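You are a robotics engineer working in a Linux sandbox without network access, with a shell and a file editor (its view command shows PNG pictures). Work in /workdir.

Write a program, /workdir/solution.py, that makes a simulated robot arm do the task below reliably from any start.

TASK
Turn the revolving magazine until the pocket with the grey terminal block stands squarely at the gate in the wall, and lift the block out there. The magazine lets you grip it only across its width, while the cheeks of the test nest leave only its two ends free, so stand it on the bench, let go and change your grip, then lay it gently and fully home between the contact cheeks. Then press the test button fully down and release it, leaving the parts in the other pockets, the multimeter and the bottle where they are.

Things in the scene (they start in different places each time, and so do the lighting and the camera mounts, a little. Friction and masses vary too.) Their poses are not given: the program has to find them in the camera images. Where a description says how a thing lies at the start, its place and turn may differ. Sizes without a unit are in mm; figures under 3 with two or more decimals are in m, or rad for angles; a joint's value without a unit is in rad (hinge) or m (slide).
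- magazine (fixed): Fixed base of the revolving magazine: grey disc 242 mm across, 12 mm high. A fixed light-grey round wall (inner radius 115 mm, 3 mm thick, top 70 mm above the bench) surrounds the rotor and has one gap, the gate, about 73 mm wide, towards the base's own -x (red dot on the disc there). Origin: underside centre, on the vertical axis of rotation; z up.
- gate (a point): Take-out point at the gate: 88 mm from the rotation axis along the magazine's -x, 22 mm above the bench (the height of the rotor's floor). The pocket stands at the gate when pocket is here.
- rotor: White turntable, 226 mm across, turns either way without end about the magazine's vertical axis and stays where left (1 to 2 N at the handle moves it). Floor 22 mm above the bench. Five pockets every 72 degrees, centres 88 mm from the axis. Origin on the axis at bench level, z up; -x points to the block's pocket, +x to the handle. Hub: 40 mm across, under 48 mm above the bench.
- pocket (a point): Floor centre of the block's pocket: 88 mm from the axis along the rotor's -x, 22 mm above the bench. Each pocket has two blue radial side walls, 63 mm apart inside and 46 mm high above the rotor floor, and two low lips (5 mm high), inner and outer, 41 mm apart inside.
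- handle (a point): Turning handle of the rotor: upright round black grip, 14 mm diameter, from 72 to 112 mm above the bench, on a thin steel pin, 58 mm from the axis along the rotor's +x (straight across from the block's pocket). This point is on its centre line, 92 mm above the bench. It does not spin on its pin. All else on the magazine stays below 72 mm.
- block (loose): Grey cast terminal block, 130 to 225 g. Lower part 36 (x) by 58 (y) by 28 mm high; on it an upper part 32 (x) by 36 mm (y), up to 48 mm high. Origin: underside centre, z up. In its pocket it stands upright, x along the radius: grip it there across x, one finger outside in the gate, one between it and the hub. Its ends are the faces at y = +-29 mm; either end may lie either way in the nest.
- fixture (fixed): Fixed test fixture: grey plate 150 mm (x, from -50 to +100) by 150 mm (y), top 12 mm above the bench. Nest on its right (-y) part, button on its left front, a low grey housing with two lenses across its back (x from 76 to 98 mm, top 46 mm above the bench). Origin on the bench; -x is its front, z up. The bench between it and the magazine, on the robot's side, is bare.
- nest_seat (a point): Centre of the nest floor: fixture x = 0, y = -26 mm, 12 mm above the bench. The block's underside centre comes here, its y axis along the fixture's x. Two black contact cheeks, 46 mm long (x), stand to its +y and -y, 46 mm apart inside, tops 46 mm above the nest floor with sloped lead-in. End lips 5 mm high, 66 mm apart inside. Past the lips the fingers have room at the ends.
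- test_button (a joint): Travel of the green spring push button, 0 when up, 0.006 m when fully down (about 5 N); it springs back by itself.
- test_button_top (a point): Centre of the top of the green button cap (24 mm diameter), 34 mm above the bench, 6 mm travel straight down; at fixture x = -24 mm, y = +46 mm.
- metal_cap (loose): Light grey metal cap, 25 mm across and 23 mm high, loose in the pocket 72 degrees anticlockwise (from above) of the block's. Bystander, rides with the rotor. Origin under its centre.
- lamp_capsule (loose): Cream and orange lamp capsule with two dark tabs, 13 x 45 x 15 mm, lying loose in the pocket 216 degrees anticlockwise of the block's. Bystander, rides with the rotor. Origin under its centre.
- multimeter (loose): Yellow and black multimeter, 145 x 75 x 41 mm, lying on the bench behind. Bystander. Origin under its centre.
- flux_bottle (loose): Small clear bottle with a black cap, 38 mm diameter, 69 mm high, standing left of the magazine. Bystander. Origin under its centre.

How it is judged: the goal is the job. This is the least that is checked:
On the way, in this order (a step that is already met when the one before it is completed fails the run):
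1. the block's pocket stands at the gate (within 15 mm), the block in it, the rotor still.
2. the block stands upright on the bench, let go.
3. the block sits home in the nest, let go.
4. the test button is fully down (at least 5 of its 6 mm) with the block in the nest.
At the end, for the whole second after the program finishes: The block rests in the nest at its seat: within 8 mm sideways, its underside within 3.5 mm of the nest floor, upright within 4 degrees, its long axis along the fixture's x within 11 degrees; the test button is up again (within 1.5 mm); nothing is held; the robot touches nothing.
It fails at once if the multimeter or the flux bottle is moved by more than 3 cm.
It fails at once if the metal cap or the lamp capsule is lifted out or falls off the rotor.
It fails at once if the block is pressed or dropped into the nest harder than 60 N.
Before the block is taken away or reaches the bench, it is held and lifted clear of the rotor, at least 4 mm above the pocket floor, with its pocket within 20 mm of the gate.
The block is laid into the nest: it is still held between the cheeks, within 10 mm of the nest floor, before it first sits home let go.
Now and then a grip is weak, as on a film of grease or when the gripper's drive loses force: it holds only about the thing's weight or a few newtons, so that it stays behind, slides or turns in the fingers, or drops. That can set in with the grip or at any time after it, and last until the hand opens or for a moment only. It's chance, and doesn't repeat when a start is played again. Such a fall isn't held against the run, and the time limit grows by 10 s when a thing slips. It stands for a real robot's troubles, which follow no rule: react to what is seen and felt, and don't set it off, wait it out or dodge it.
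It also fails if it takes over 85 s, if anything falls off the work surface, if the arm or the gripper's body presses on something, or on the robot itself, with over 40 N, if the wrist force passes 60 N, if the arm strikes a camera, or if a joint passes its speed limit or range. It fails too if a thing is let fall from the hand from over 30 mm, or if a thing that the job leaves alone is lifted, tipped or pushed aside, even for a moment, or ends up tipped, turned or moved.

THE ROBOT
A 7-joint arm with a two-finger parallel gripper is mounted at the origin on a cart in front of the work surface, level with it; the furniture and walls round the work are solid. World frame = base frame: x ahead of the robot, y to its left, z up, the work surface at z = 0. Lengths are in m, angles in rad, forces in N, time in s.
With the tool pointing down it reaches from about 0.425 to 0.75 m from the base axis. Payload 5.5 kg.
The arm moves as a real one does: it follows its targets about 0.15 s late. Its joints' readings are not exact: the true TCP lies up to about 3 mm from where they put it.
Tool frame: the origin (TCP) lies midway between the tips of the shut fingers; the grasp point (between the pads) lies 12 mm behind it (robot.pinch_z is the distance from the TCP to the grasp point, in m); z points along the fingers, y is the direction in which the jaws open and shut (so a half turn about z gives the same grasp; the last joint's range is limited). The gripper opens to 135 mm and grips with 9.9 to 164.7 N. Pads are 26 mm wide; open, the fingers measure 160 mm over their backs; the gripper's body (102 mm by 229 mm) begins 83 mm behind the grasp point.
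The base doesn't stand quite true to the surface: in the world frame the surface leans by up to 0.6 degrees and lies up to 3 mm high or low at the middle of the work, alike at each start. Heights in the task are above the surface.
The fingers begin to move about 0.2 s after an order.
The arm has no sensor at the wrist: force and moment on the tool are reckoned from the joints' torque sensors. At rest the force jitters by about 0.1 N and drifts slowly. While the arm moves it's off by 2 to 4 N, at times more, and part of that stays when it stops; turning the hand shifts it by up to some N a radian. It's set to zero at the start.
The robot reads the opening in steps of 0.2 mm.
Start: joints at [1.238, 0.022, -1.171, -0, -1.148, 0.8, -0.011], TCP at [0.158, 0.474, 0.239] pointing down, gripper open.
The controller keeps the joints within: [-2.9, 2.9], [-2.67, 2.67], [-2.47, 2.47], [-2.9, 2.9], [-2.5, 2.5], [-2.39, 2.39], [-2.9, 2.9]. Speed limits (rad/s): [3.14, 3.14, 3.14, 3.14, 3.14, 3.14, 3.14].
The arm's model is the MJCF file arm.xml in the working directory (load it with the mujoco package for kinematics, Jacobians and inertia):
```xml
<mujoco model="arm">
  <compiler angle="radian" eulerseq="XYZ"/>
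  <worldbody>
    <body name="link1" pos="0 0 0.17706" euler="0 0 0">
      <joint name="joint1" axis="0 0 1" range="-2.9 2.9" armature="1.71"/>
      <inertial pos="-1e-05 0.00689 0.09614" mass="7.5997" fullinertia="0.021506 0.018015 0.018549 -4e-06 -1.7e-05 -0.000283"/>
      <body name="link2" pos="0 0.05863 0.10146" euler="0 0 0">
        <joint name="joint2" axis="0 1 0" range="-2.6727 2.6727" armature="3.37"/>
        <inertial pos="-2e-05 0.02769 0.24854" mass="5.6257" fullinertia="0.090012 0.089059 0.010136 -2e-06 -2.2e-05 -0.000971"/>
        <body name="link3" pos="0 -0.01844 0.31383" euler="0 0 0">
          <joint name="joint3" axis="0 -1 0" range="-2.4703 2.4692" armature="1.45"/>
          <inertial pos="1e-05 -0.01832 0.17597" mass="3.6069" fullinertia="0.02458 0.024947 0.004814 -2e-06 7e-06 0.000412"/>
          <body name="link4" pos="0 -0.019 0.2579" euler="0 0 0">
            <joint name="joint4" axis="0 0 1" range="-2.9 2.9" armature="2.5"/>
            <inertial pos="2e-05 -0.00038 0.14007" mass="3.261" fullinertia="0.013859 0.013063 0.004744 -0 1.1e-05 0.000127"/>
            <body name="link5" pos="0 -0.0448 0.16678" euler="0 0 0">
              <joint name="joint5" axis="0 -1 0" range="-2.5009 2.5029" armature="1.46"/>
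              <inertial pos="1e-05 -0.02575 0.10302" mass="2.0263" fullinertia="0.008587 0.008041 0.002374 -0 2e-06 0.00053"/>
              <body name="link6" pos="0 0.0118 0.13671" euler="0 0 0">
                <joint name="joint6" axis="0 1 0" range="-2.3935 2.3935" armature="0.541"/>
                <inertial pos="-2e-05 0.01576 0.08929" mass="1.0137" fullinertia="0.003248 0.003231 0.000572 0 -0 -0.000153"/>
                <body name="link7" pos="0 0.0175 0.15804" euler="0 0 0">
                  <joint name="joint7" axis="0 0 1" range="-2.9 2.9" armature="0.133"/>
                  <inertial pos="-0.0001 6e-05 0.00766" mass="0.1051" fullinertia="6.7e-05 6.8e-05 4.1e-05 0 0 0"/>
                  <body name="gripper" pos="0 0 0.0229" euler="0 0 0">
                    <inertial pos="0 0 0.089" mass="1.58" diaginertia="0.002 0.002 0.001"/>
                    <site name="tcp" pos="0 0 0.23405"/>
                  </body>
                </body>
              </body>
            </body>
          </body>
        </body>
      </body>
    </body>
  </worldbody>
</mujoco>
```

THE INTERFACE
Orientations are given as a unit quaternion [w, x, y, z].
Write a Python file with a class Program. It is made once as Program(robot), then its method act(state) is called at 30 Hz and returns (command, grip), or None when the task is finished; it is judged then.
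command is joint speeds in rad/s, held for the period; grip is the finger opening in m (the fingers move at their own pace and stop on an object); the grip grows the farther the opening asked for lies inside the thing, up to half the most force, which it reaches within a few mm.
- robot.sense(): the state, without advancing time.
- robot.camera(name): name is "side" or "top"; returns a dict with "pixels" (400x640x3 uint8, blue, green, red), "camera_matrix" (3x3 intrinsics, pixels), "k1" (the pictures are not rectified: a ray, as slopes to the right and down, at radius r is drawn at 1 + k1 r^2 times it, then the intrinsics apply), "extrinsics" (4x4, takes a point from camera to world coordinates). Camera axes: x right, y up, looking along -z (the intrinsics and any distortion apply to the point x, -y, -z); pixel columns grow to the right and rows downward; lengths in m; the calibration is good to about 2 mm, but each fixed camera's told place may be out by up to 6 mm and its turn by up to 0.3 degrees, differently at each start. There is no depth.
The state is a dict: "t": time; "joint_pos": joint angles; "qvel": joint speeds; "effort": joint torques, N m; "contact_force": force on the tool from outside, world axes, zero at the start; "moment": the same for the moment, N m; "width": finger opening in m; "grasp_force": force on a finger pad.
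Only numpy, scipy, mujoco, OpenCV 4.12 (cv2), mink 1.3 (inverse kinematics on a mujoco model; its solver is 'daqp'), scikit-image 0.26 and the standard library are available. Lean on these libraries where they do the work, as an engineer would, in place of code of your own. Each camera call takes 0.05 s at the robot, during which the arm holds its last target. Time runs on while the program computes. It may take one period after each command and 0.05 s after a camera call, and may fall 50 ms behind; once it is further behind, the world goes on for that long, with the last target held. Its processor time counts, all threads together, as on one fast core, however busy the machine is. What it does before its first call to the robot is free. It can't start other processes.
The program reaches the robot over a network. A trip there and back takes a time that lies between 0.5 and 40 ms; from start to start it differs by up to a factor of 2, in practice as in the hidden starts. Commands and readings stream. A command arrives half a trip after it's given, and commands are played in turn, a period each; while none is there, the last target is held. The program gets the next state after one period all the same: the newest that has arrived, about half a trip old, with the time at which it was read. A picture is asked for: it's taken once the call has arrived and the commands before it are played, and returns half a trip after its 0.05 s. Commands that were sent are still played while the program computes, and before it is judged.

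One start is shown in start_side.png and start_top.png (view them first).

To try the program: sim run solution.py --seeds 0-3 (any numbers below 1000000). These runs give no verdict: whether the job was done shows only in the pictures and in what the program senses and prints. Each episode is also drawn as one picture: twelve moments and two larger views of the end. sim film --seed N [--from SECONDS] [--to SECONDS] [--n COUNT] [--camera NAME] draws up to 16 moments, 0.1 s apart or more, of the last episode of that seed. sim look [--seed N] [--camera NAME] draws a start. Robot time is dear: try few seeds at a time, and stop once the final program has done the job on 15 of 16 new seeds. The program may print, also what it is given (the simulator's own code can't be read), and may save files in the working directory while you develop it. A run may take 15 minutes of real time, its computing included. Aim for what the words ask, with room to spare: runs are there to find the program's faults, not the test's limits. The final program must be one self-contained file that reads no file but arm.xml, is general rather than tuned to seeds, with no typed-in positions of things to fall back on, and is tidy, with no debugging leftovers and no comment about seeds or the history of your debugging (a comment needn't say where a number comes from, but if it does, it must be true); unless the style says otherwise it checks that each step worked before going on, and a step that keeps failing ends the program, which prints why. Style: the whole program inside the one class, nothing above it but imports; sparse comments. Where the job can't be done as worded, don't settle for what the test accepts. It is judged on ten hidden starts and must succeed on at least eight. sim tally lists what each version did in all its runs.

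View /workdir/start_side.png

View /workdir/start_top.png

```bash
cd /workdir; ls -la; sim --help; sim run --help; sim look --help; sim film --help; nproc; python -V
```

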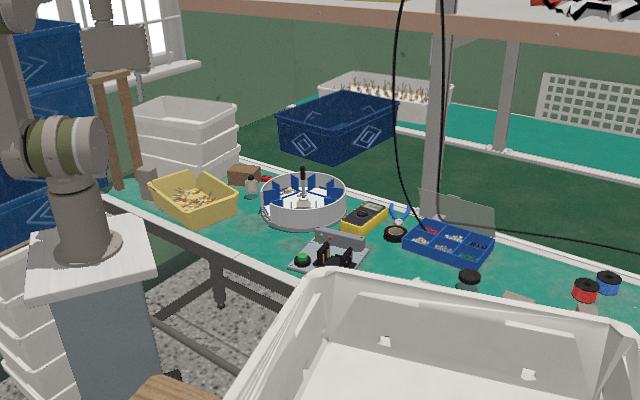

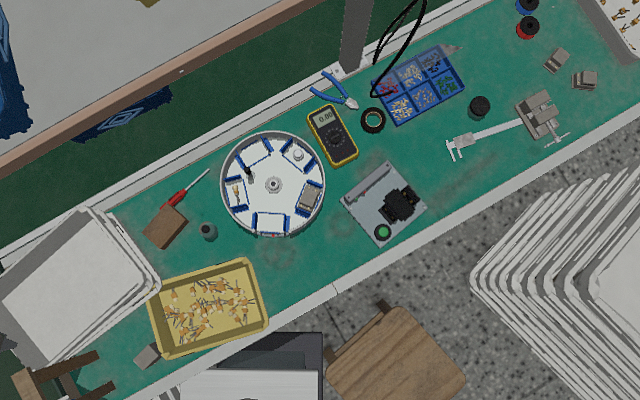

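```text
total 932
drwxr-xr-x  3 agent agent   4096 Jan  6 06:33 .
drwxr-xr-x 23 root  root    4096 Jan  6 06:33 ..
-rw-r--r--  1 agent agent   2418 Jan  1  1970 arm.xml
drwxr-xr-x  2 agent agent   4096 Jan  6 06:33 pics
-rw-r--r--  1 agent agent 439620 Jan  1  1970 start_side.png
-rw-r--r--  1 agent agent 492953 Jan  1  1970 start_top.png
usage: sim [-h] {run,look,film,tally} ...

positional arguments:
  {run,look,film,tally}

options:
  -h, --help            show this help message and exit
usage: sim run [-h] [--seeds SEEDS] [--film] program

positional arguments:
  program

options:
  -h, --help     show this help message and exit
  --seeds SEEDS
  --film
usage: sim look [-h] [--seed SEED] [--camera CAMERA]

options:
  -h, --help       show this help message and exit
  --seed SEED
  --camera CAMERA
usage: sim film [-h] [--seed SEED] [--from START] [--to STOP] [--n N]
                [--camera CAMERA]

options:
  -h, --help       show this help message and exit
  --seed SEED
  --from START
  --to STOP
  --n N
  --camera CAMERA
4
Python 3.13.15
```

```bash
cd /workdir; mkdir -p data; cat > grab.py <<'E'
import numpy as np, pickle, time, os
class Program:
    def __init__(s, robot):
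        s.r=robot
        print([a for a in dir(robot) if not a.startswith('_')], robot.pinch_z)
        d={n:[robot.camera(n) for _ in range(2)] for n in ('top','side')}
        d['state']=robot.sense()
        print(d['state'])
        for n in ('top','side'):
            print({k:v for k,v in d[n][0].items() if k!='pixels'})
        k=len(os.listdir('data'))
        pickle.dump(d,open(f'data/g{k:02d}.pkl','wb'))
    def act(s,st): return None
E
sim run grab.py --seeds 0-1; ls data pics; sim look --seed 2; sim tally
```

```text
seed 0: ran (1.5 s)
  peaks (forces smoothed over 0.04 s; joint_speed as a share of its limit): {'wrist_N': 0.03, 'joint_speed': 0.0}
  printed:
    ['MotionError', 'camera', 'pinch_z', 'sense'] 0.0115
    {'t': 0.2, 'joint_pos': array([ 1.23759677e+00,  2.29796339e-02, -1.17157708e+00,  7.49346949e-05,
           -1.14814448e+00,  8.00195155e-01, -1.14028202e-02]), 'qvel': array([ 1.42688914e-04,  4.01783072e-04, -4.08499807e-04, -1.74701359e-03,
            3.76636559e-04,  3.15542311e-05, -6.08248192e-04]), 'effort': array([ 1.68251934e-01, -4.05412424e+01,  3.97032930e+01, -2.26405285e+00,
            4.04643571e+00,  4.51172147e-02, -3.89735039e-02]), 'contact_force': array([-0.07860854, -0.04482468, -0.07500401]), 'moment': array([ 0.00336377,  0.00352887, -0.00179517]), 'grasp_force': 0.0, 'width': 0.135096}
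    {'camera_matrix': array([[608.04999478,   0.        , 320.4154322 ],
           [  0.        , 608.04999478, 196.08890965],
           [  0.        ,   0.        ,   1.        ]]), 'k1': -0.13306677671865927, 'extrinsics': array([[ 0.00265428,  0.9922208 , -0.12446217,  0.39944312],
           [-0.99999204,  0.00226298, -0.00328515, -0.14524861],
           [-0.00297794,  0.1244699 ,  0.99221892,  1.3866043 ],
           [ 0.        ,  0.        ,  0.        ,  1.        ]])}
    {'camera_matrix': array([[515.7375391 ,   0.        , 313.35743614],
           [  0.        , 515.7375391 , 200.49649363],
           [  0.        ,   0.        ,   1.        ]]), 'k1': -0.062330078941324835, 'extrinsics': array([[ 0.91743806,  0.19455718, -0.34706616,  0.09082298],
           [-0.3974276 ,  0.40658328, -0.8226429 , -1.24512156],
           [-0.01893978,  0.89265757,  0.45033737,  0.6729039 ],
           [ 0.        ,  0.        ,  0.        ,  1.        ]])}
seed 1: ran (1.51 s)
  peaks (forces smoothed over 0.04 s; joint_speed as a share of its limit): {'wrist_N': 0.03, 'joint_speed': 0.0}
  printed:
    ['MotionError', 'camera', 'pinch_z', 'sense'] 0.0115
    {'t': 0.2083, 'joint_pos': array([ 1.23759758e+00,  2.29779553e-02, -1.17157320e+00,  7.14335555e-05,
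           -1.14814665e+00,  8.00199277e-01, -1.14006248e-02]), 'qvel': array([ 4.05621295e-04, -1.30441221e-03,  1.04452333e-04, -6.78871091e-04,
            1.36446014e-03, -6.90543558e-04,  9.16218678e-05]), 'effort': array([ 1.84805896e-01, -4.05434832e+01,  3.96518189e+01, -2.26385289e+00,
            4.03533832e+00,  3.68077831e-02, -8.19480238e-03]), 'contact_force': array([-0.0580787 ,  0.00027449, -0.06256063]), 'moment': array([-0.00862235,  0.00110367, -0.00496745]), 'grasp_force': 0.0, 'width': 0.135096}
    {'camera_matrix': array([[608.04999478,   0.        , 320.4154322 ],
           [  0.        , 608.04999478, 196.08890965],
           [  0.        ,   0.        ,   1.        ]]), 'k1': -0.13306677671865927, 'extrinsics': array([[-1.92450448e-02,  9.94801384e-01, -9.99991750e-02,
             3.99239861e-01],
           [-9.99814772e-01, -1.91708296e-02,  1.70313621e-03,
            -1.55917120e-01],
           [-2.22784892e-04,  1.00013429e-01,  9.94986062e-01,
             1.38206729e+00],
           [ 0.00000000e+00,  0.00000000e+00,  0.00000000e+00,
             1.00000000e+00]])}
    {'camera_matrix': array([[515.7375391 ,   0.        , 313.35743614],
           [  0.        , 515.7375391 , 200.49649363],
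           [  0.        ,   0.        ,   1.        ]]), 'k1': -0.062330078941324835, 'extrinsics': array([[ 0.92304483,  0.19060454, -0.33415289,  0.1082995 ],
           [-0.38462596,  0.44112169, -0.81084803, -1.24024381],
           [-0.00714923,  0.87697295,  0.48048655,  0.69621035],
           [ 0.        ,  0.        ,  0.        ,  1.        ]])}
2 run
data:
g00.pkl
g01.pkl

pics:
picture: /workdir/pics/look_1.png
version 1, grab.py: 2 runs, on seeds 0-1; peak wrist force 0 N, highest fall 0 mm, largest shift of a thing to be left alone 0 mm
The program as it stands hasn't run.
```

```bash
cd /workdir; sed -i '/print/d;/for n in (.top.,.side.):$/d' grab.py; cat grab.py; sim run grab.py --seeds 2-13 | grep -c ran; cat > mont.py <<'E'
import pickle,glob,cv2,numpy as np
fs=sorted(glob.glob('data/g*.pkl'))
T=[pickle.load(open(f,'rb')) for f in fs]
ims=[cv2.resize(d['top'][0]['pixels'][80:310,150:480],None,fx=1.5,fy=1.5,interpolation=cv2.INTER_CUBIC) for d in T[:12]]
cv2.imwrite('pics/m_top.png',np.vstack([np.hstack(ims[i:i+3]) for i in range(0,12,3)]))
ims=[cv2.resize(d['side'][0]['pixels'][130:310,200:450],None,fx=2,fy=2,interpolation=cv2.INTER_CUBIC) for d in T[:12]]
cv2.imwrite('pics/m_side.png',np.vstack([np.hstack(ims[i:i+3]) for i in range(0,12,3)]))
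cv2.imwrite('pics/z.png',cv2.resize(T[0]['top'][0]['pixels'][100:280,200:450],None,fx=6,fy=6,interpolation=cv2.INTER_CUBIC))
E
python mont.py
```

View /workdir/pics/m_top.png

View /workdir/pics/m_side.png

View /workdir/pics/z.png

```text
import numpy as np, pickle, time, os
class Program:
    def __init__(s, robot):
        s.r=robot
        d={n:[robot.camera(n) for _ in range(2)] for n in ('top','side')}
        d['state']=robot.sense()
        k=len(os.listdir('data'))
        pickle.dump(d,open(f'data/g{k:02d}.pkl','wb'))
    def act(s,st): return None
12
```

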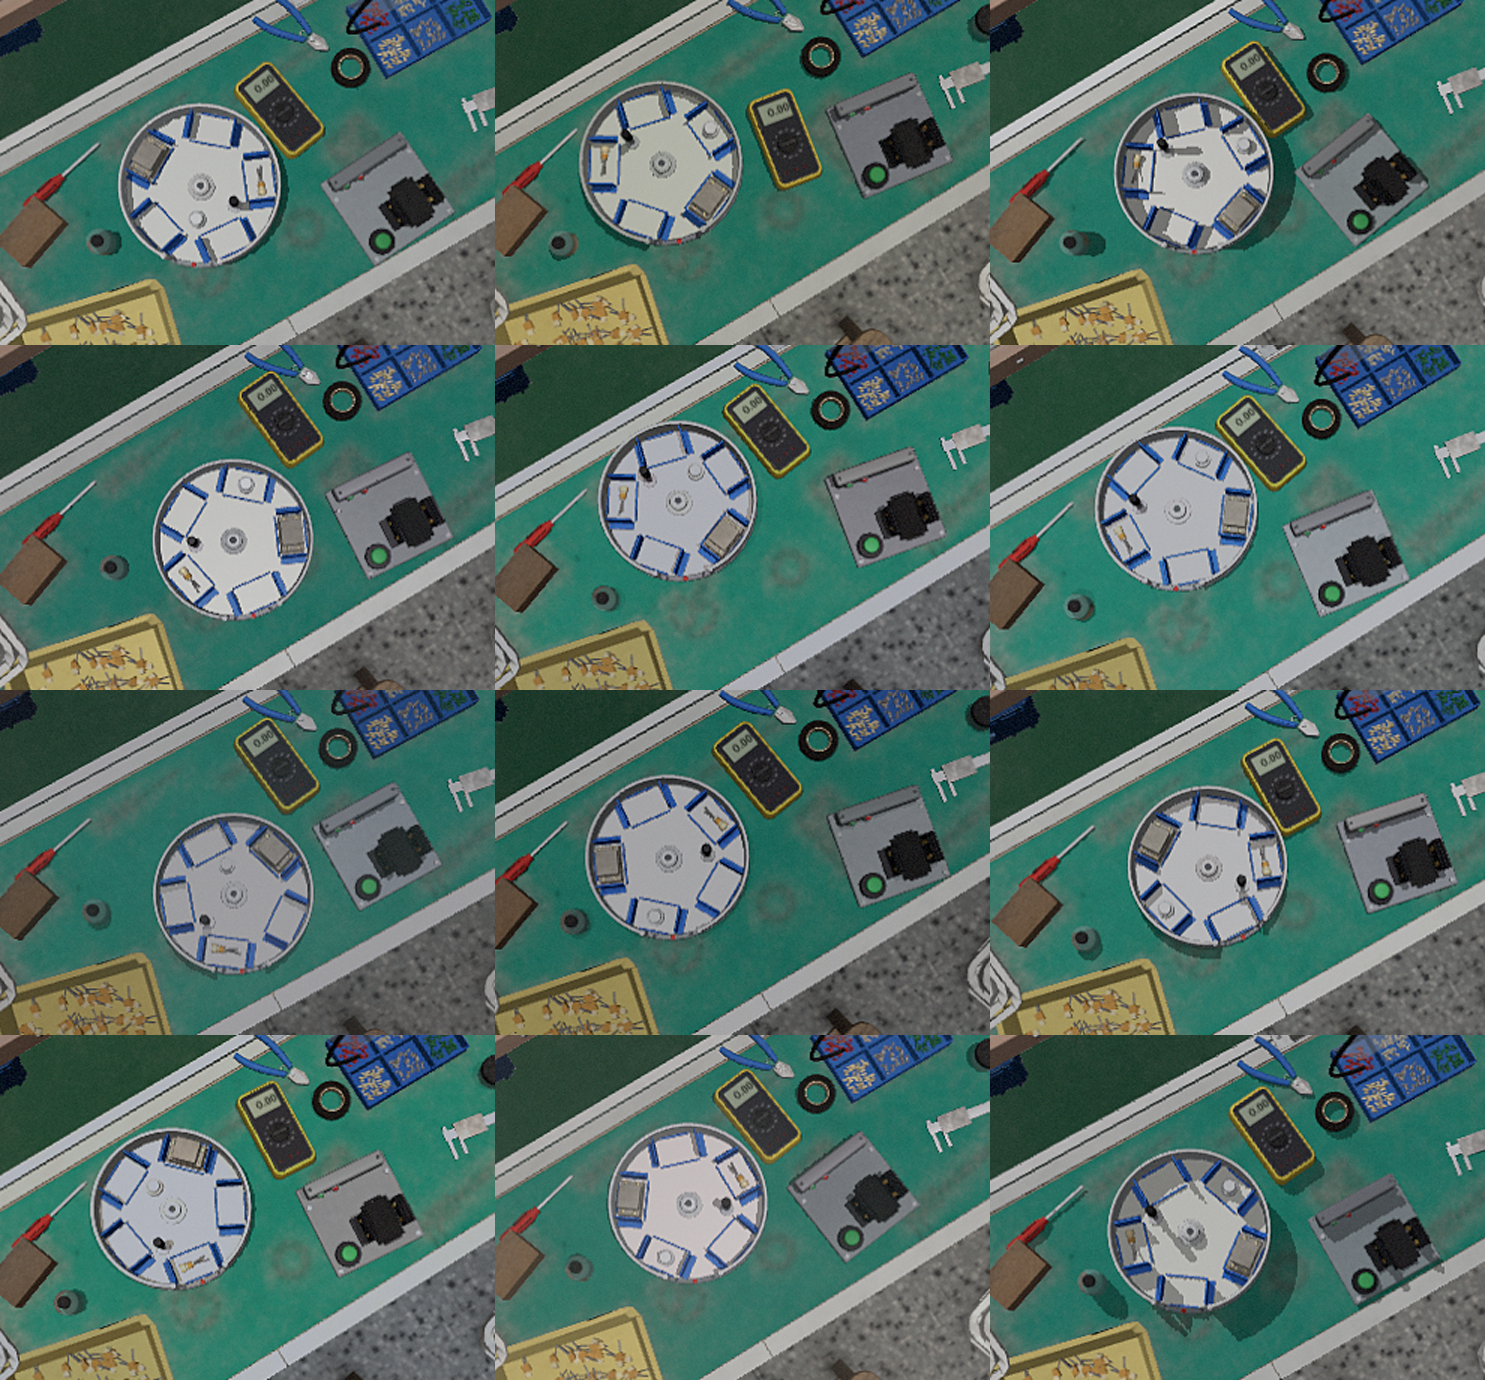

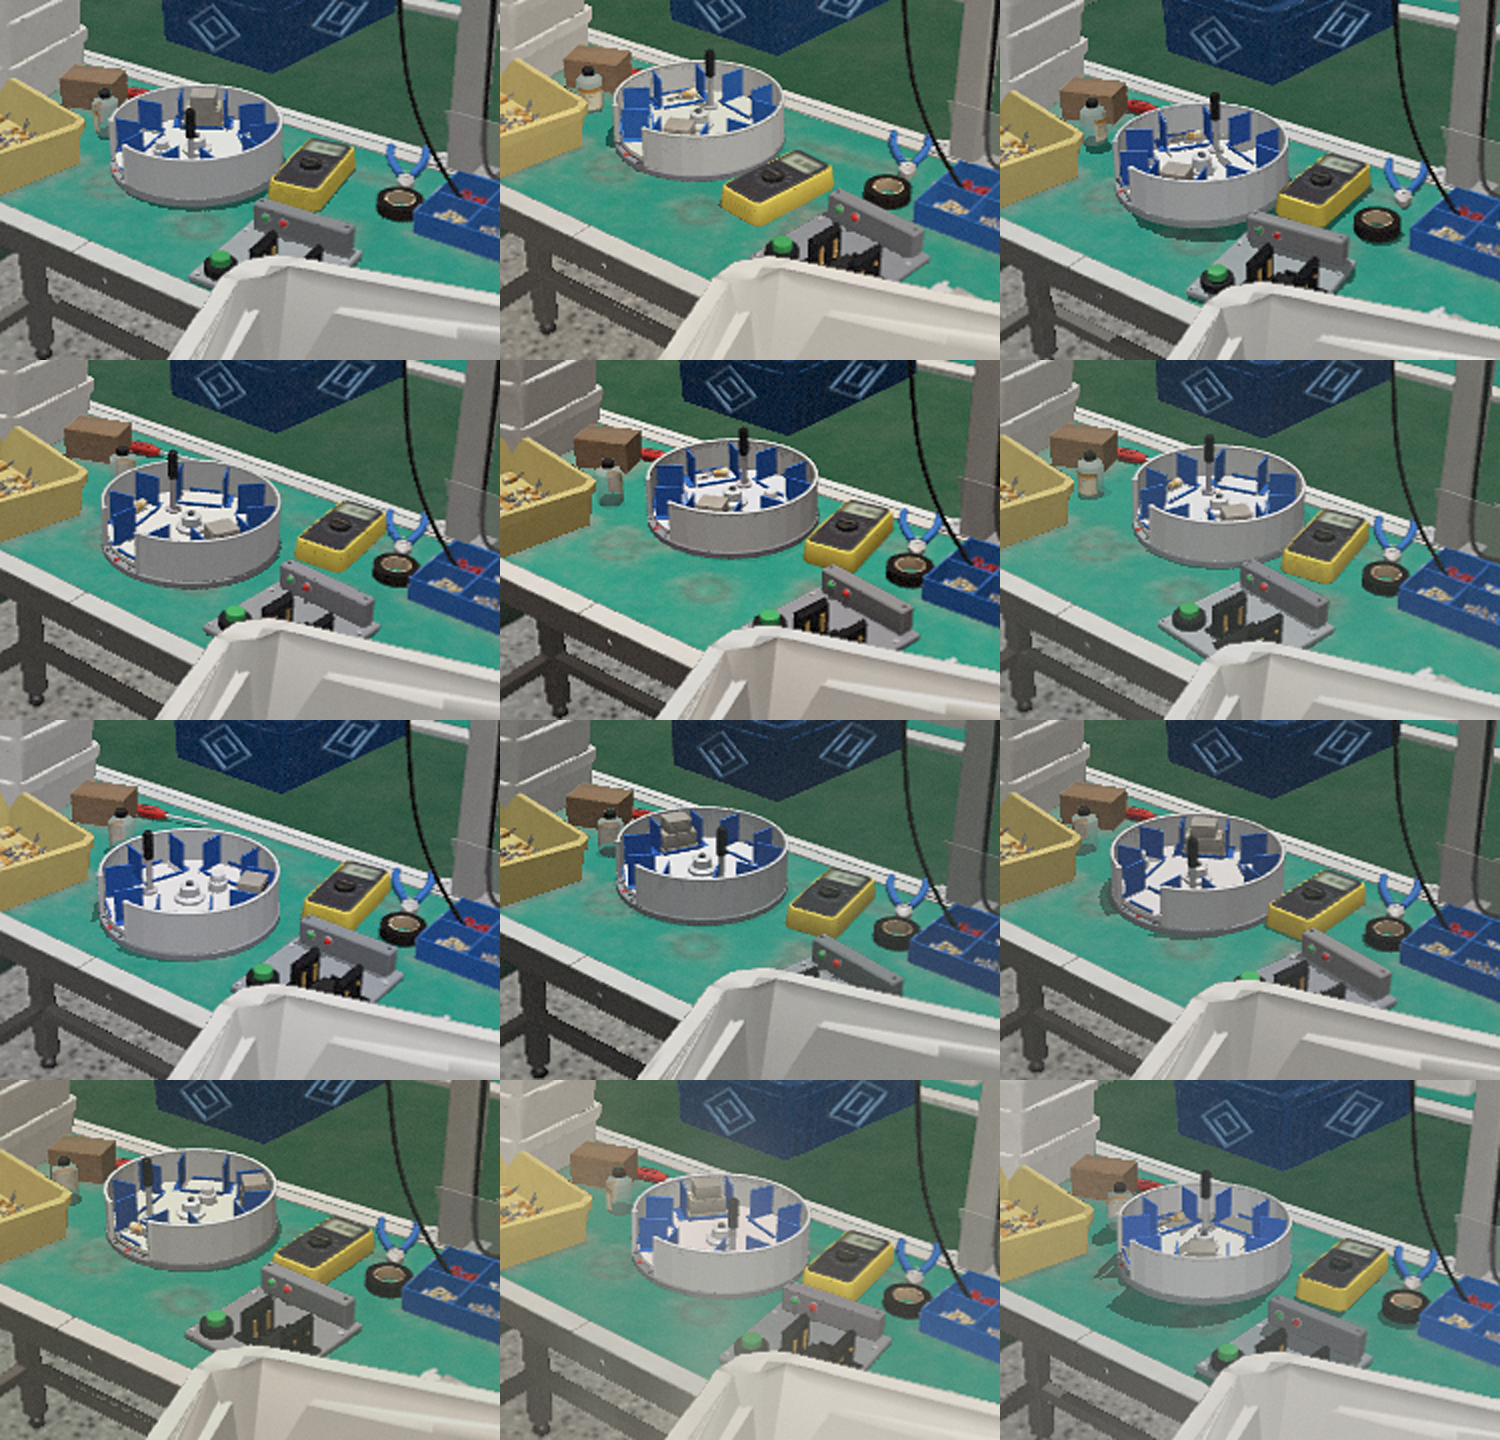

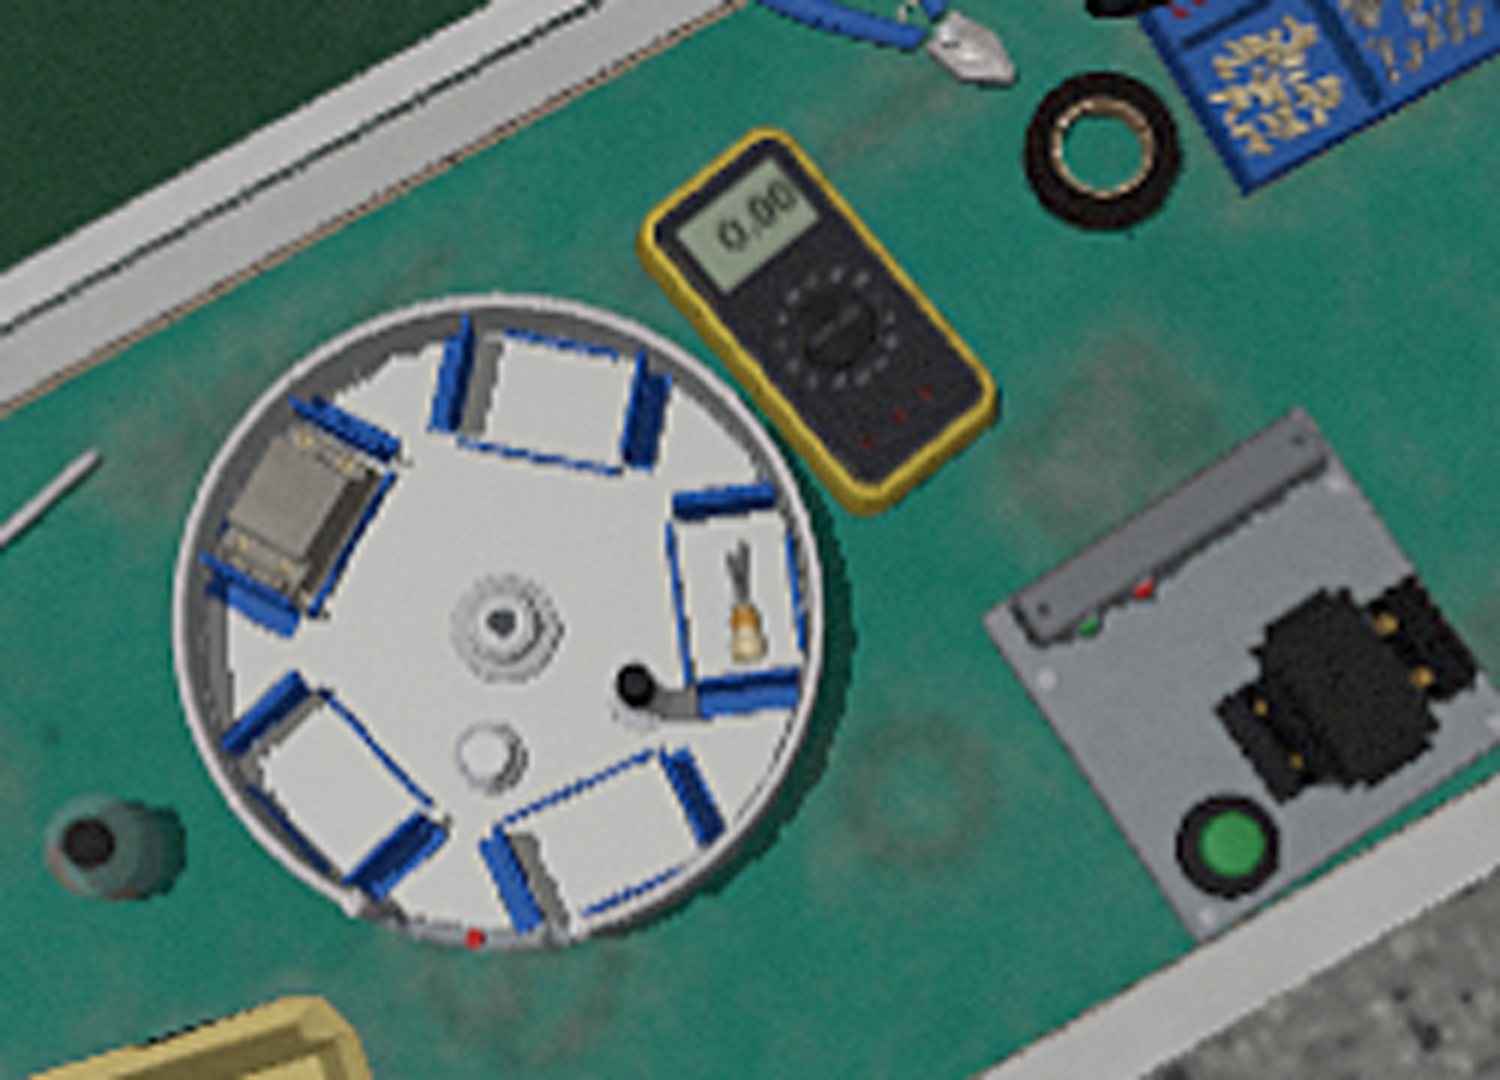

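```bash
cd /workdir; cat > cam.py <<'E'
import numpy as np, cv2, pickle
def proj(c,P):
    E=c['extrinsics'];K=c['camera_matrix']
    p=(np.asarray(P,float)-E[:3,3])@E[:3,:3]
    s=np.stack([p[...,0],-p[...,1]],-1)/-p[...,2:]
    s=s*(1+c['k1']*(s**2).sum(-1,keepdims=True))
    return s*K[0,0]+K[:2,2]
def ray(c,uv):
    K=c['camera_matrix'];E=c['extrinsics']
    s=cv2.undistortPoints(np.array([[uv]],float),K,np.array([c['k1'],0,0,0]))[0,0]
    return E[:3,3],E[:3,:3]@[s[0],-s[1],-1]
def plane(c,uv,z):
    o,d=ray(c,uv);return o+d*(z-o[2])/d[2]
def ortho(c,x0,x1,y0,y1,z,res):
    X,Y=np.meshgrid(np.arange(x1,x0,-res),np.arange(y1,y0,-res),indexing='ij')
    uv=proj(c,np.stack([X,Y,X*0+z],-1)).astype(np.float32)
    return cv2.remap(c['pixels'],uv[...,0],uv[...,1],cv2.INTER_CUBIC)
def load(i): return pickle.load(open(f'data/g{i:02d}.pkl','rb'))
E
python - <<'E'
from cam import *
d=load(0);t=d['top'][0];s=d['side'][0]
o=ortho(t,0.1,1.0,-0.8,0.6,0,0.001)
for x in np.arange(.1,1,.1): cv2.putText(o,f'{x:.1f}',(0,int((1-x)*1000)),0,.5,(0,0,255)); cv2.line(o,(0,int((1-x)*1000)),(1400,int((1-x)*1000)),(0,255,255),1)
for y in np.arange(-.8,.6,.1): cv2.putText(o,f'{y:.1f}',(int((.6-y)*1000),12),0,.5,(0,0,255)); cv2.line(o,(int((.6-y)*1000),0),(int((.6-y)*1000),900),(0,255,255),1)
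cv2.imwrite('pics/o.png',o)
cv2.imwrite('pics/s.png',cv2.resize(s['pixels'],None,fx=2.4,fy=2.4,interpolation=cv2.INTER_CUBIC))
a=d['top'][0]['pixels'].astype(float)-d['top'][1]['pixels'];print(a.std((0,1)))
E
```

View /workdir/pics/o.png

View /workdir/pics/s.png

```text
[2.95178548 2.80900218 3.49152206]
```

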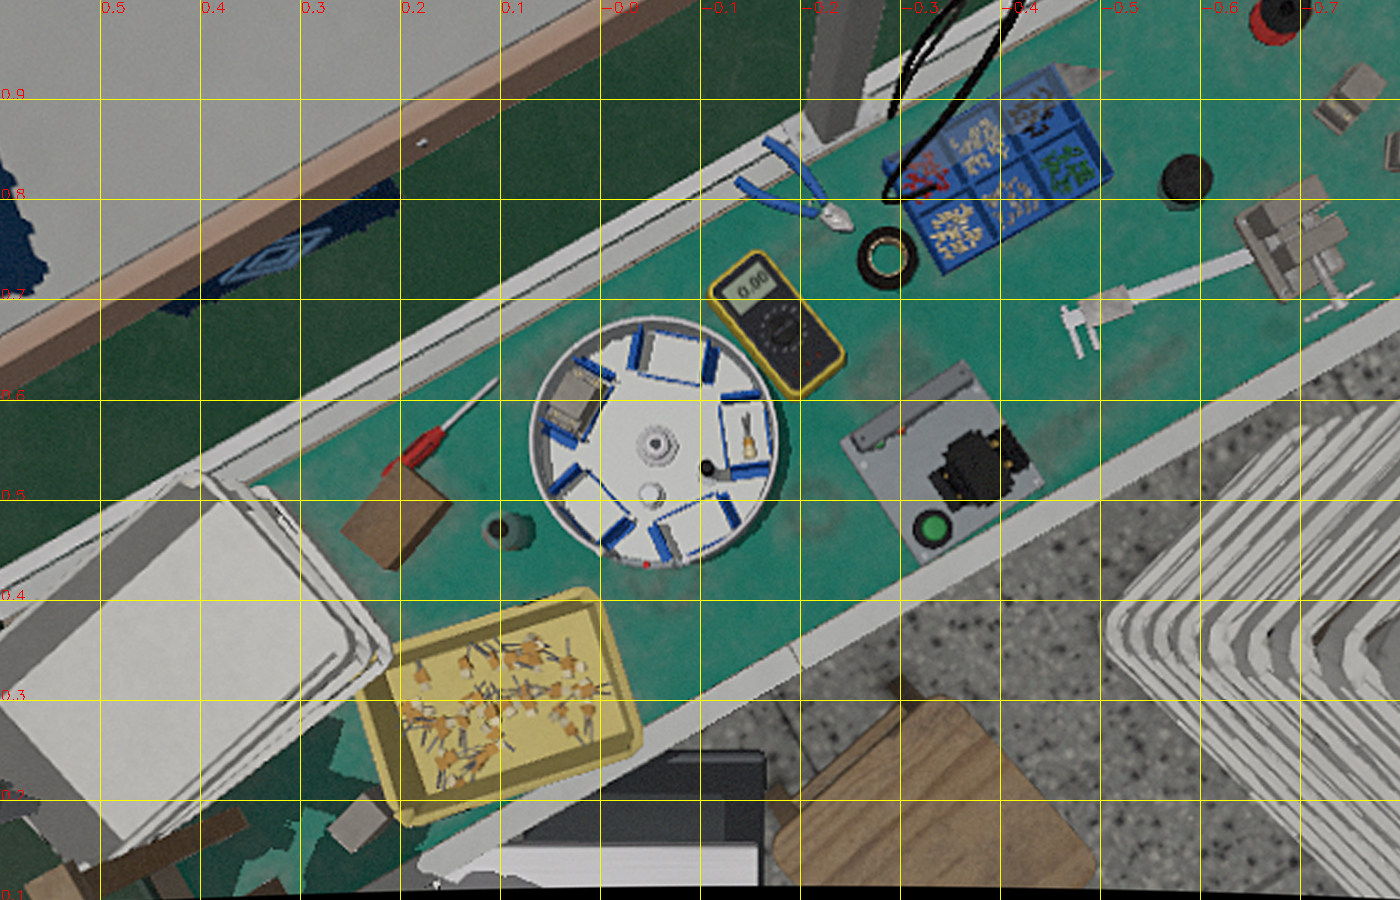

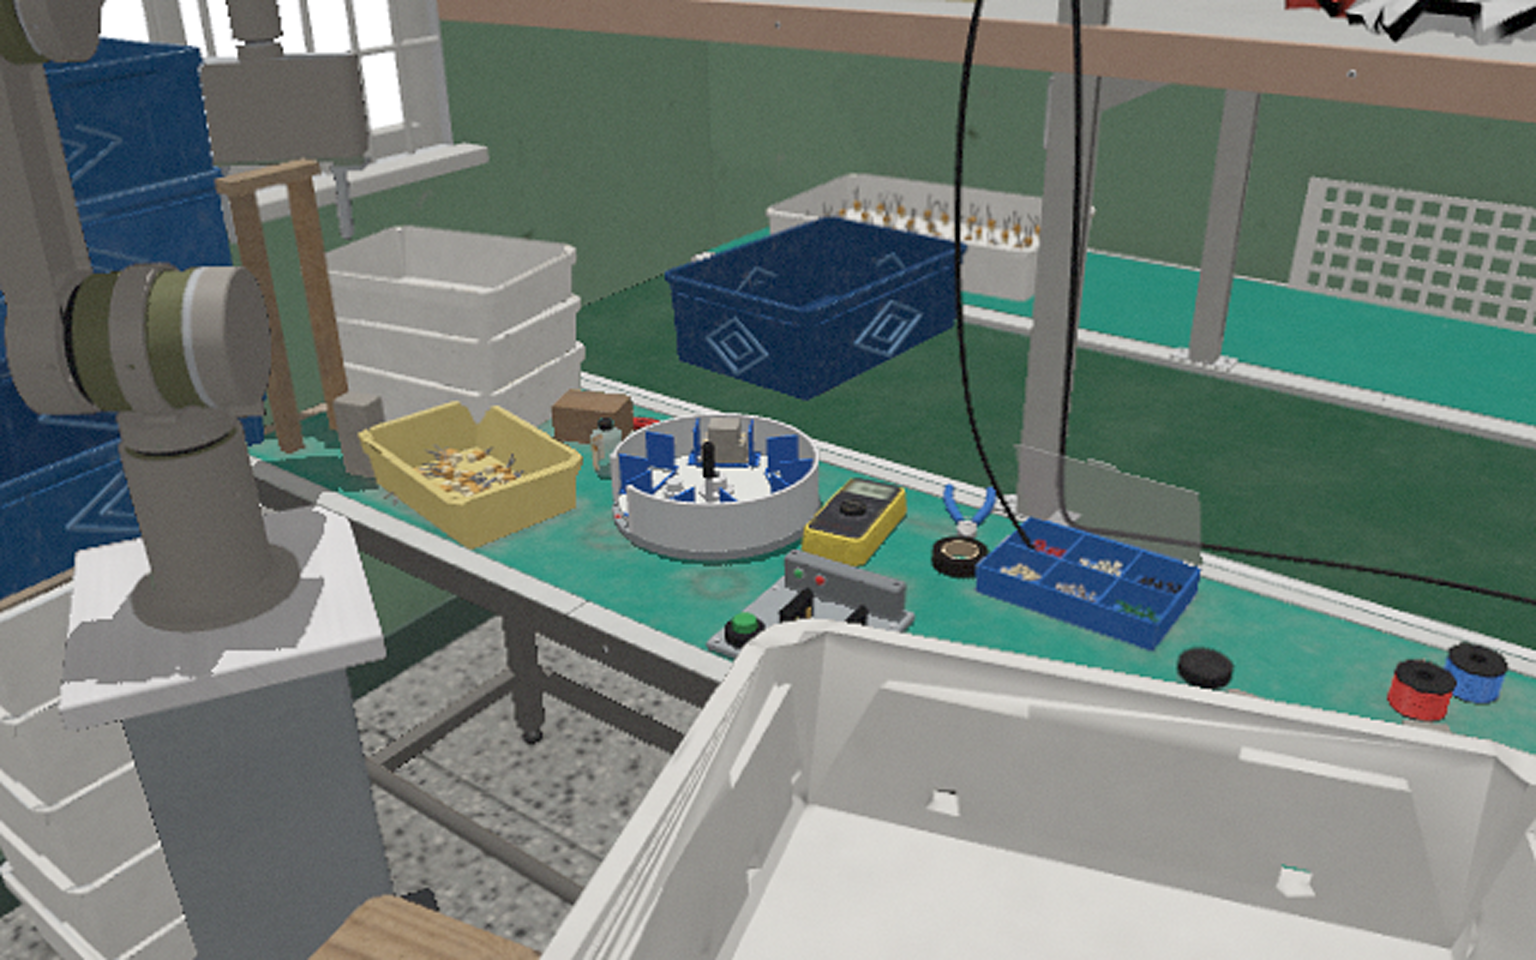

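```bash
cd /workdir; python - <<'E'
from cam import *
d=load(0);t=d['top'][0];s=d['side'][0]
def tri(a,b):
    o1,d1=ray(t,a);o2,d2=ray(s,b)
    k=np.linalg.lstsq(np.c_[d1,-d2],o2-o1,rcond=None)[0]
    return (o1+k[0]*d1).round(3),(o2+k[1]*d2).round(3)
def op(px,py): return proj(t,[1-py/1000,.6-px/1000,0])
print('bin',tri(op(365,640),(495/2.4,290/2.4)), tri(op(190,475),(572/2.4,247/2.4)))
print('yellow',tri(op(595,590),(578/2.4,455/2.4)))
print('frame base',plane(s,(292/2.4,450/2.4),0),plane(s,(335/2.4,420/2.4),0))
print('frame top',tri(op(40,860),(315/2.4,162/2.4)))
print('shelf',tri(op(421,143),(777/2.4,24/2.4)),tri(op(421,143),(1351/2.4,73/2.4)))
print('right bins',tri(op(1350,650),(800/2.4,625/2.4)))
for z in(.4,.5,.6): print(z,plane(t,op(0,600),z),plane(t,op(700,0),z),plane(s,(440/2.4,20/2.4),z),plane(s,(1500/2.4,120/2.4),z))
cv2.imwrite('pics/s.png',cv2.resize(t['pixels'],None,fx=2.4,fy=2.4,interpolation=cv2.INTER_CUBIC))
import mujoco
m=mujoco.MjModel.from_xml_path('arm.xml');D=mujoco.MjData(m);D.qpos[:]=d['state']['joint_pos'];mujoco.mj_kinematics(m,D);print(D.xpos.round(3),D.site_xpos,D.site_xmat.reshape(3,3).round(3))
E
```

View /workdir/pics/s.png

```text
bin (array([0.366, 0.174, 0.221]), array([0.363, 0.175, 0.221])) (array([0.505, 0.323, 0.217]), array([0.501, 0.324, 0.217]))
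yellow (array([ 0.409, -0.003,  0.071]), array([ 0.402, -0.001,  0.072]))
frame base [0.10360376 0.32618354 0.        ] [0.16721275 0.40203392 0.        ]
frame top (array([0.206, 0.382, 0.351]), array([0.197, 0.383, 0.353]))
shelf (array([0.687, 0.059, 0.514]), array([0.683, 0.061, 0.513])) (array([0.704, 0.071, 0.464]), array([ 1.092, -0.364,  0.49 ]))
right bins (array([ 0.358, -0.646,  0.238]), array([ 0.372, -0.651,  0.239]))
0.4 [0.39983937 0.38501468 0.4       ] [ 0.82675464 -0.11305307  0.4       ] [0.55895777 1.46455054 0.4       ] [ 1.46772295 -0.26226417  0.4       ]
0.5 [0.39979921 0.33126838 0.5       ] [ 0.78344331 -0.11631634  0.5       ] [0.38741944 0.47164713 0.5       ] [ 0.96318637 -0.62241197  0.5       ]
0.6 [0.39975905 0.27752209 0.6       ] [ 0.74013197 -0.11957961  0.6       ] [ 0.21588111 -0.52125627  0.6       ] [ 0.4586498  -0.98255978  0.6       ]
[[ 0.     0.     0.   ]
 [ 0.     0.     0.177]
 [-0.055  0.019  0.279]
 [-0.036  0.02   0.592]
 [ 0.061  0.24   0.687]
 [ 0.154  0.372  0.748]
 [ 0.175  0.469  0.653]
 [ 0.158  0.474  0.495]
 [ 0.158  0.474  0.472]] [[0.1579932  0.4740048  0.23795934]] [[-0.316 -0.949 -0.   ]
 [-0.949  0.316 -0.001]
 [ 0.001  0.    -1.   ]]
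```

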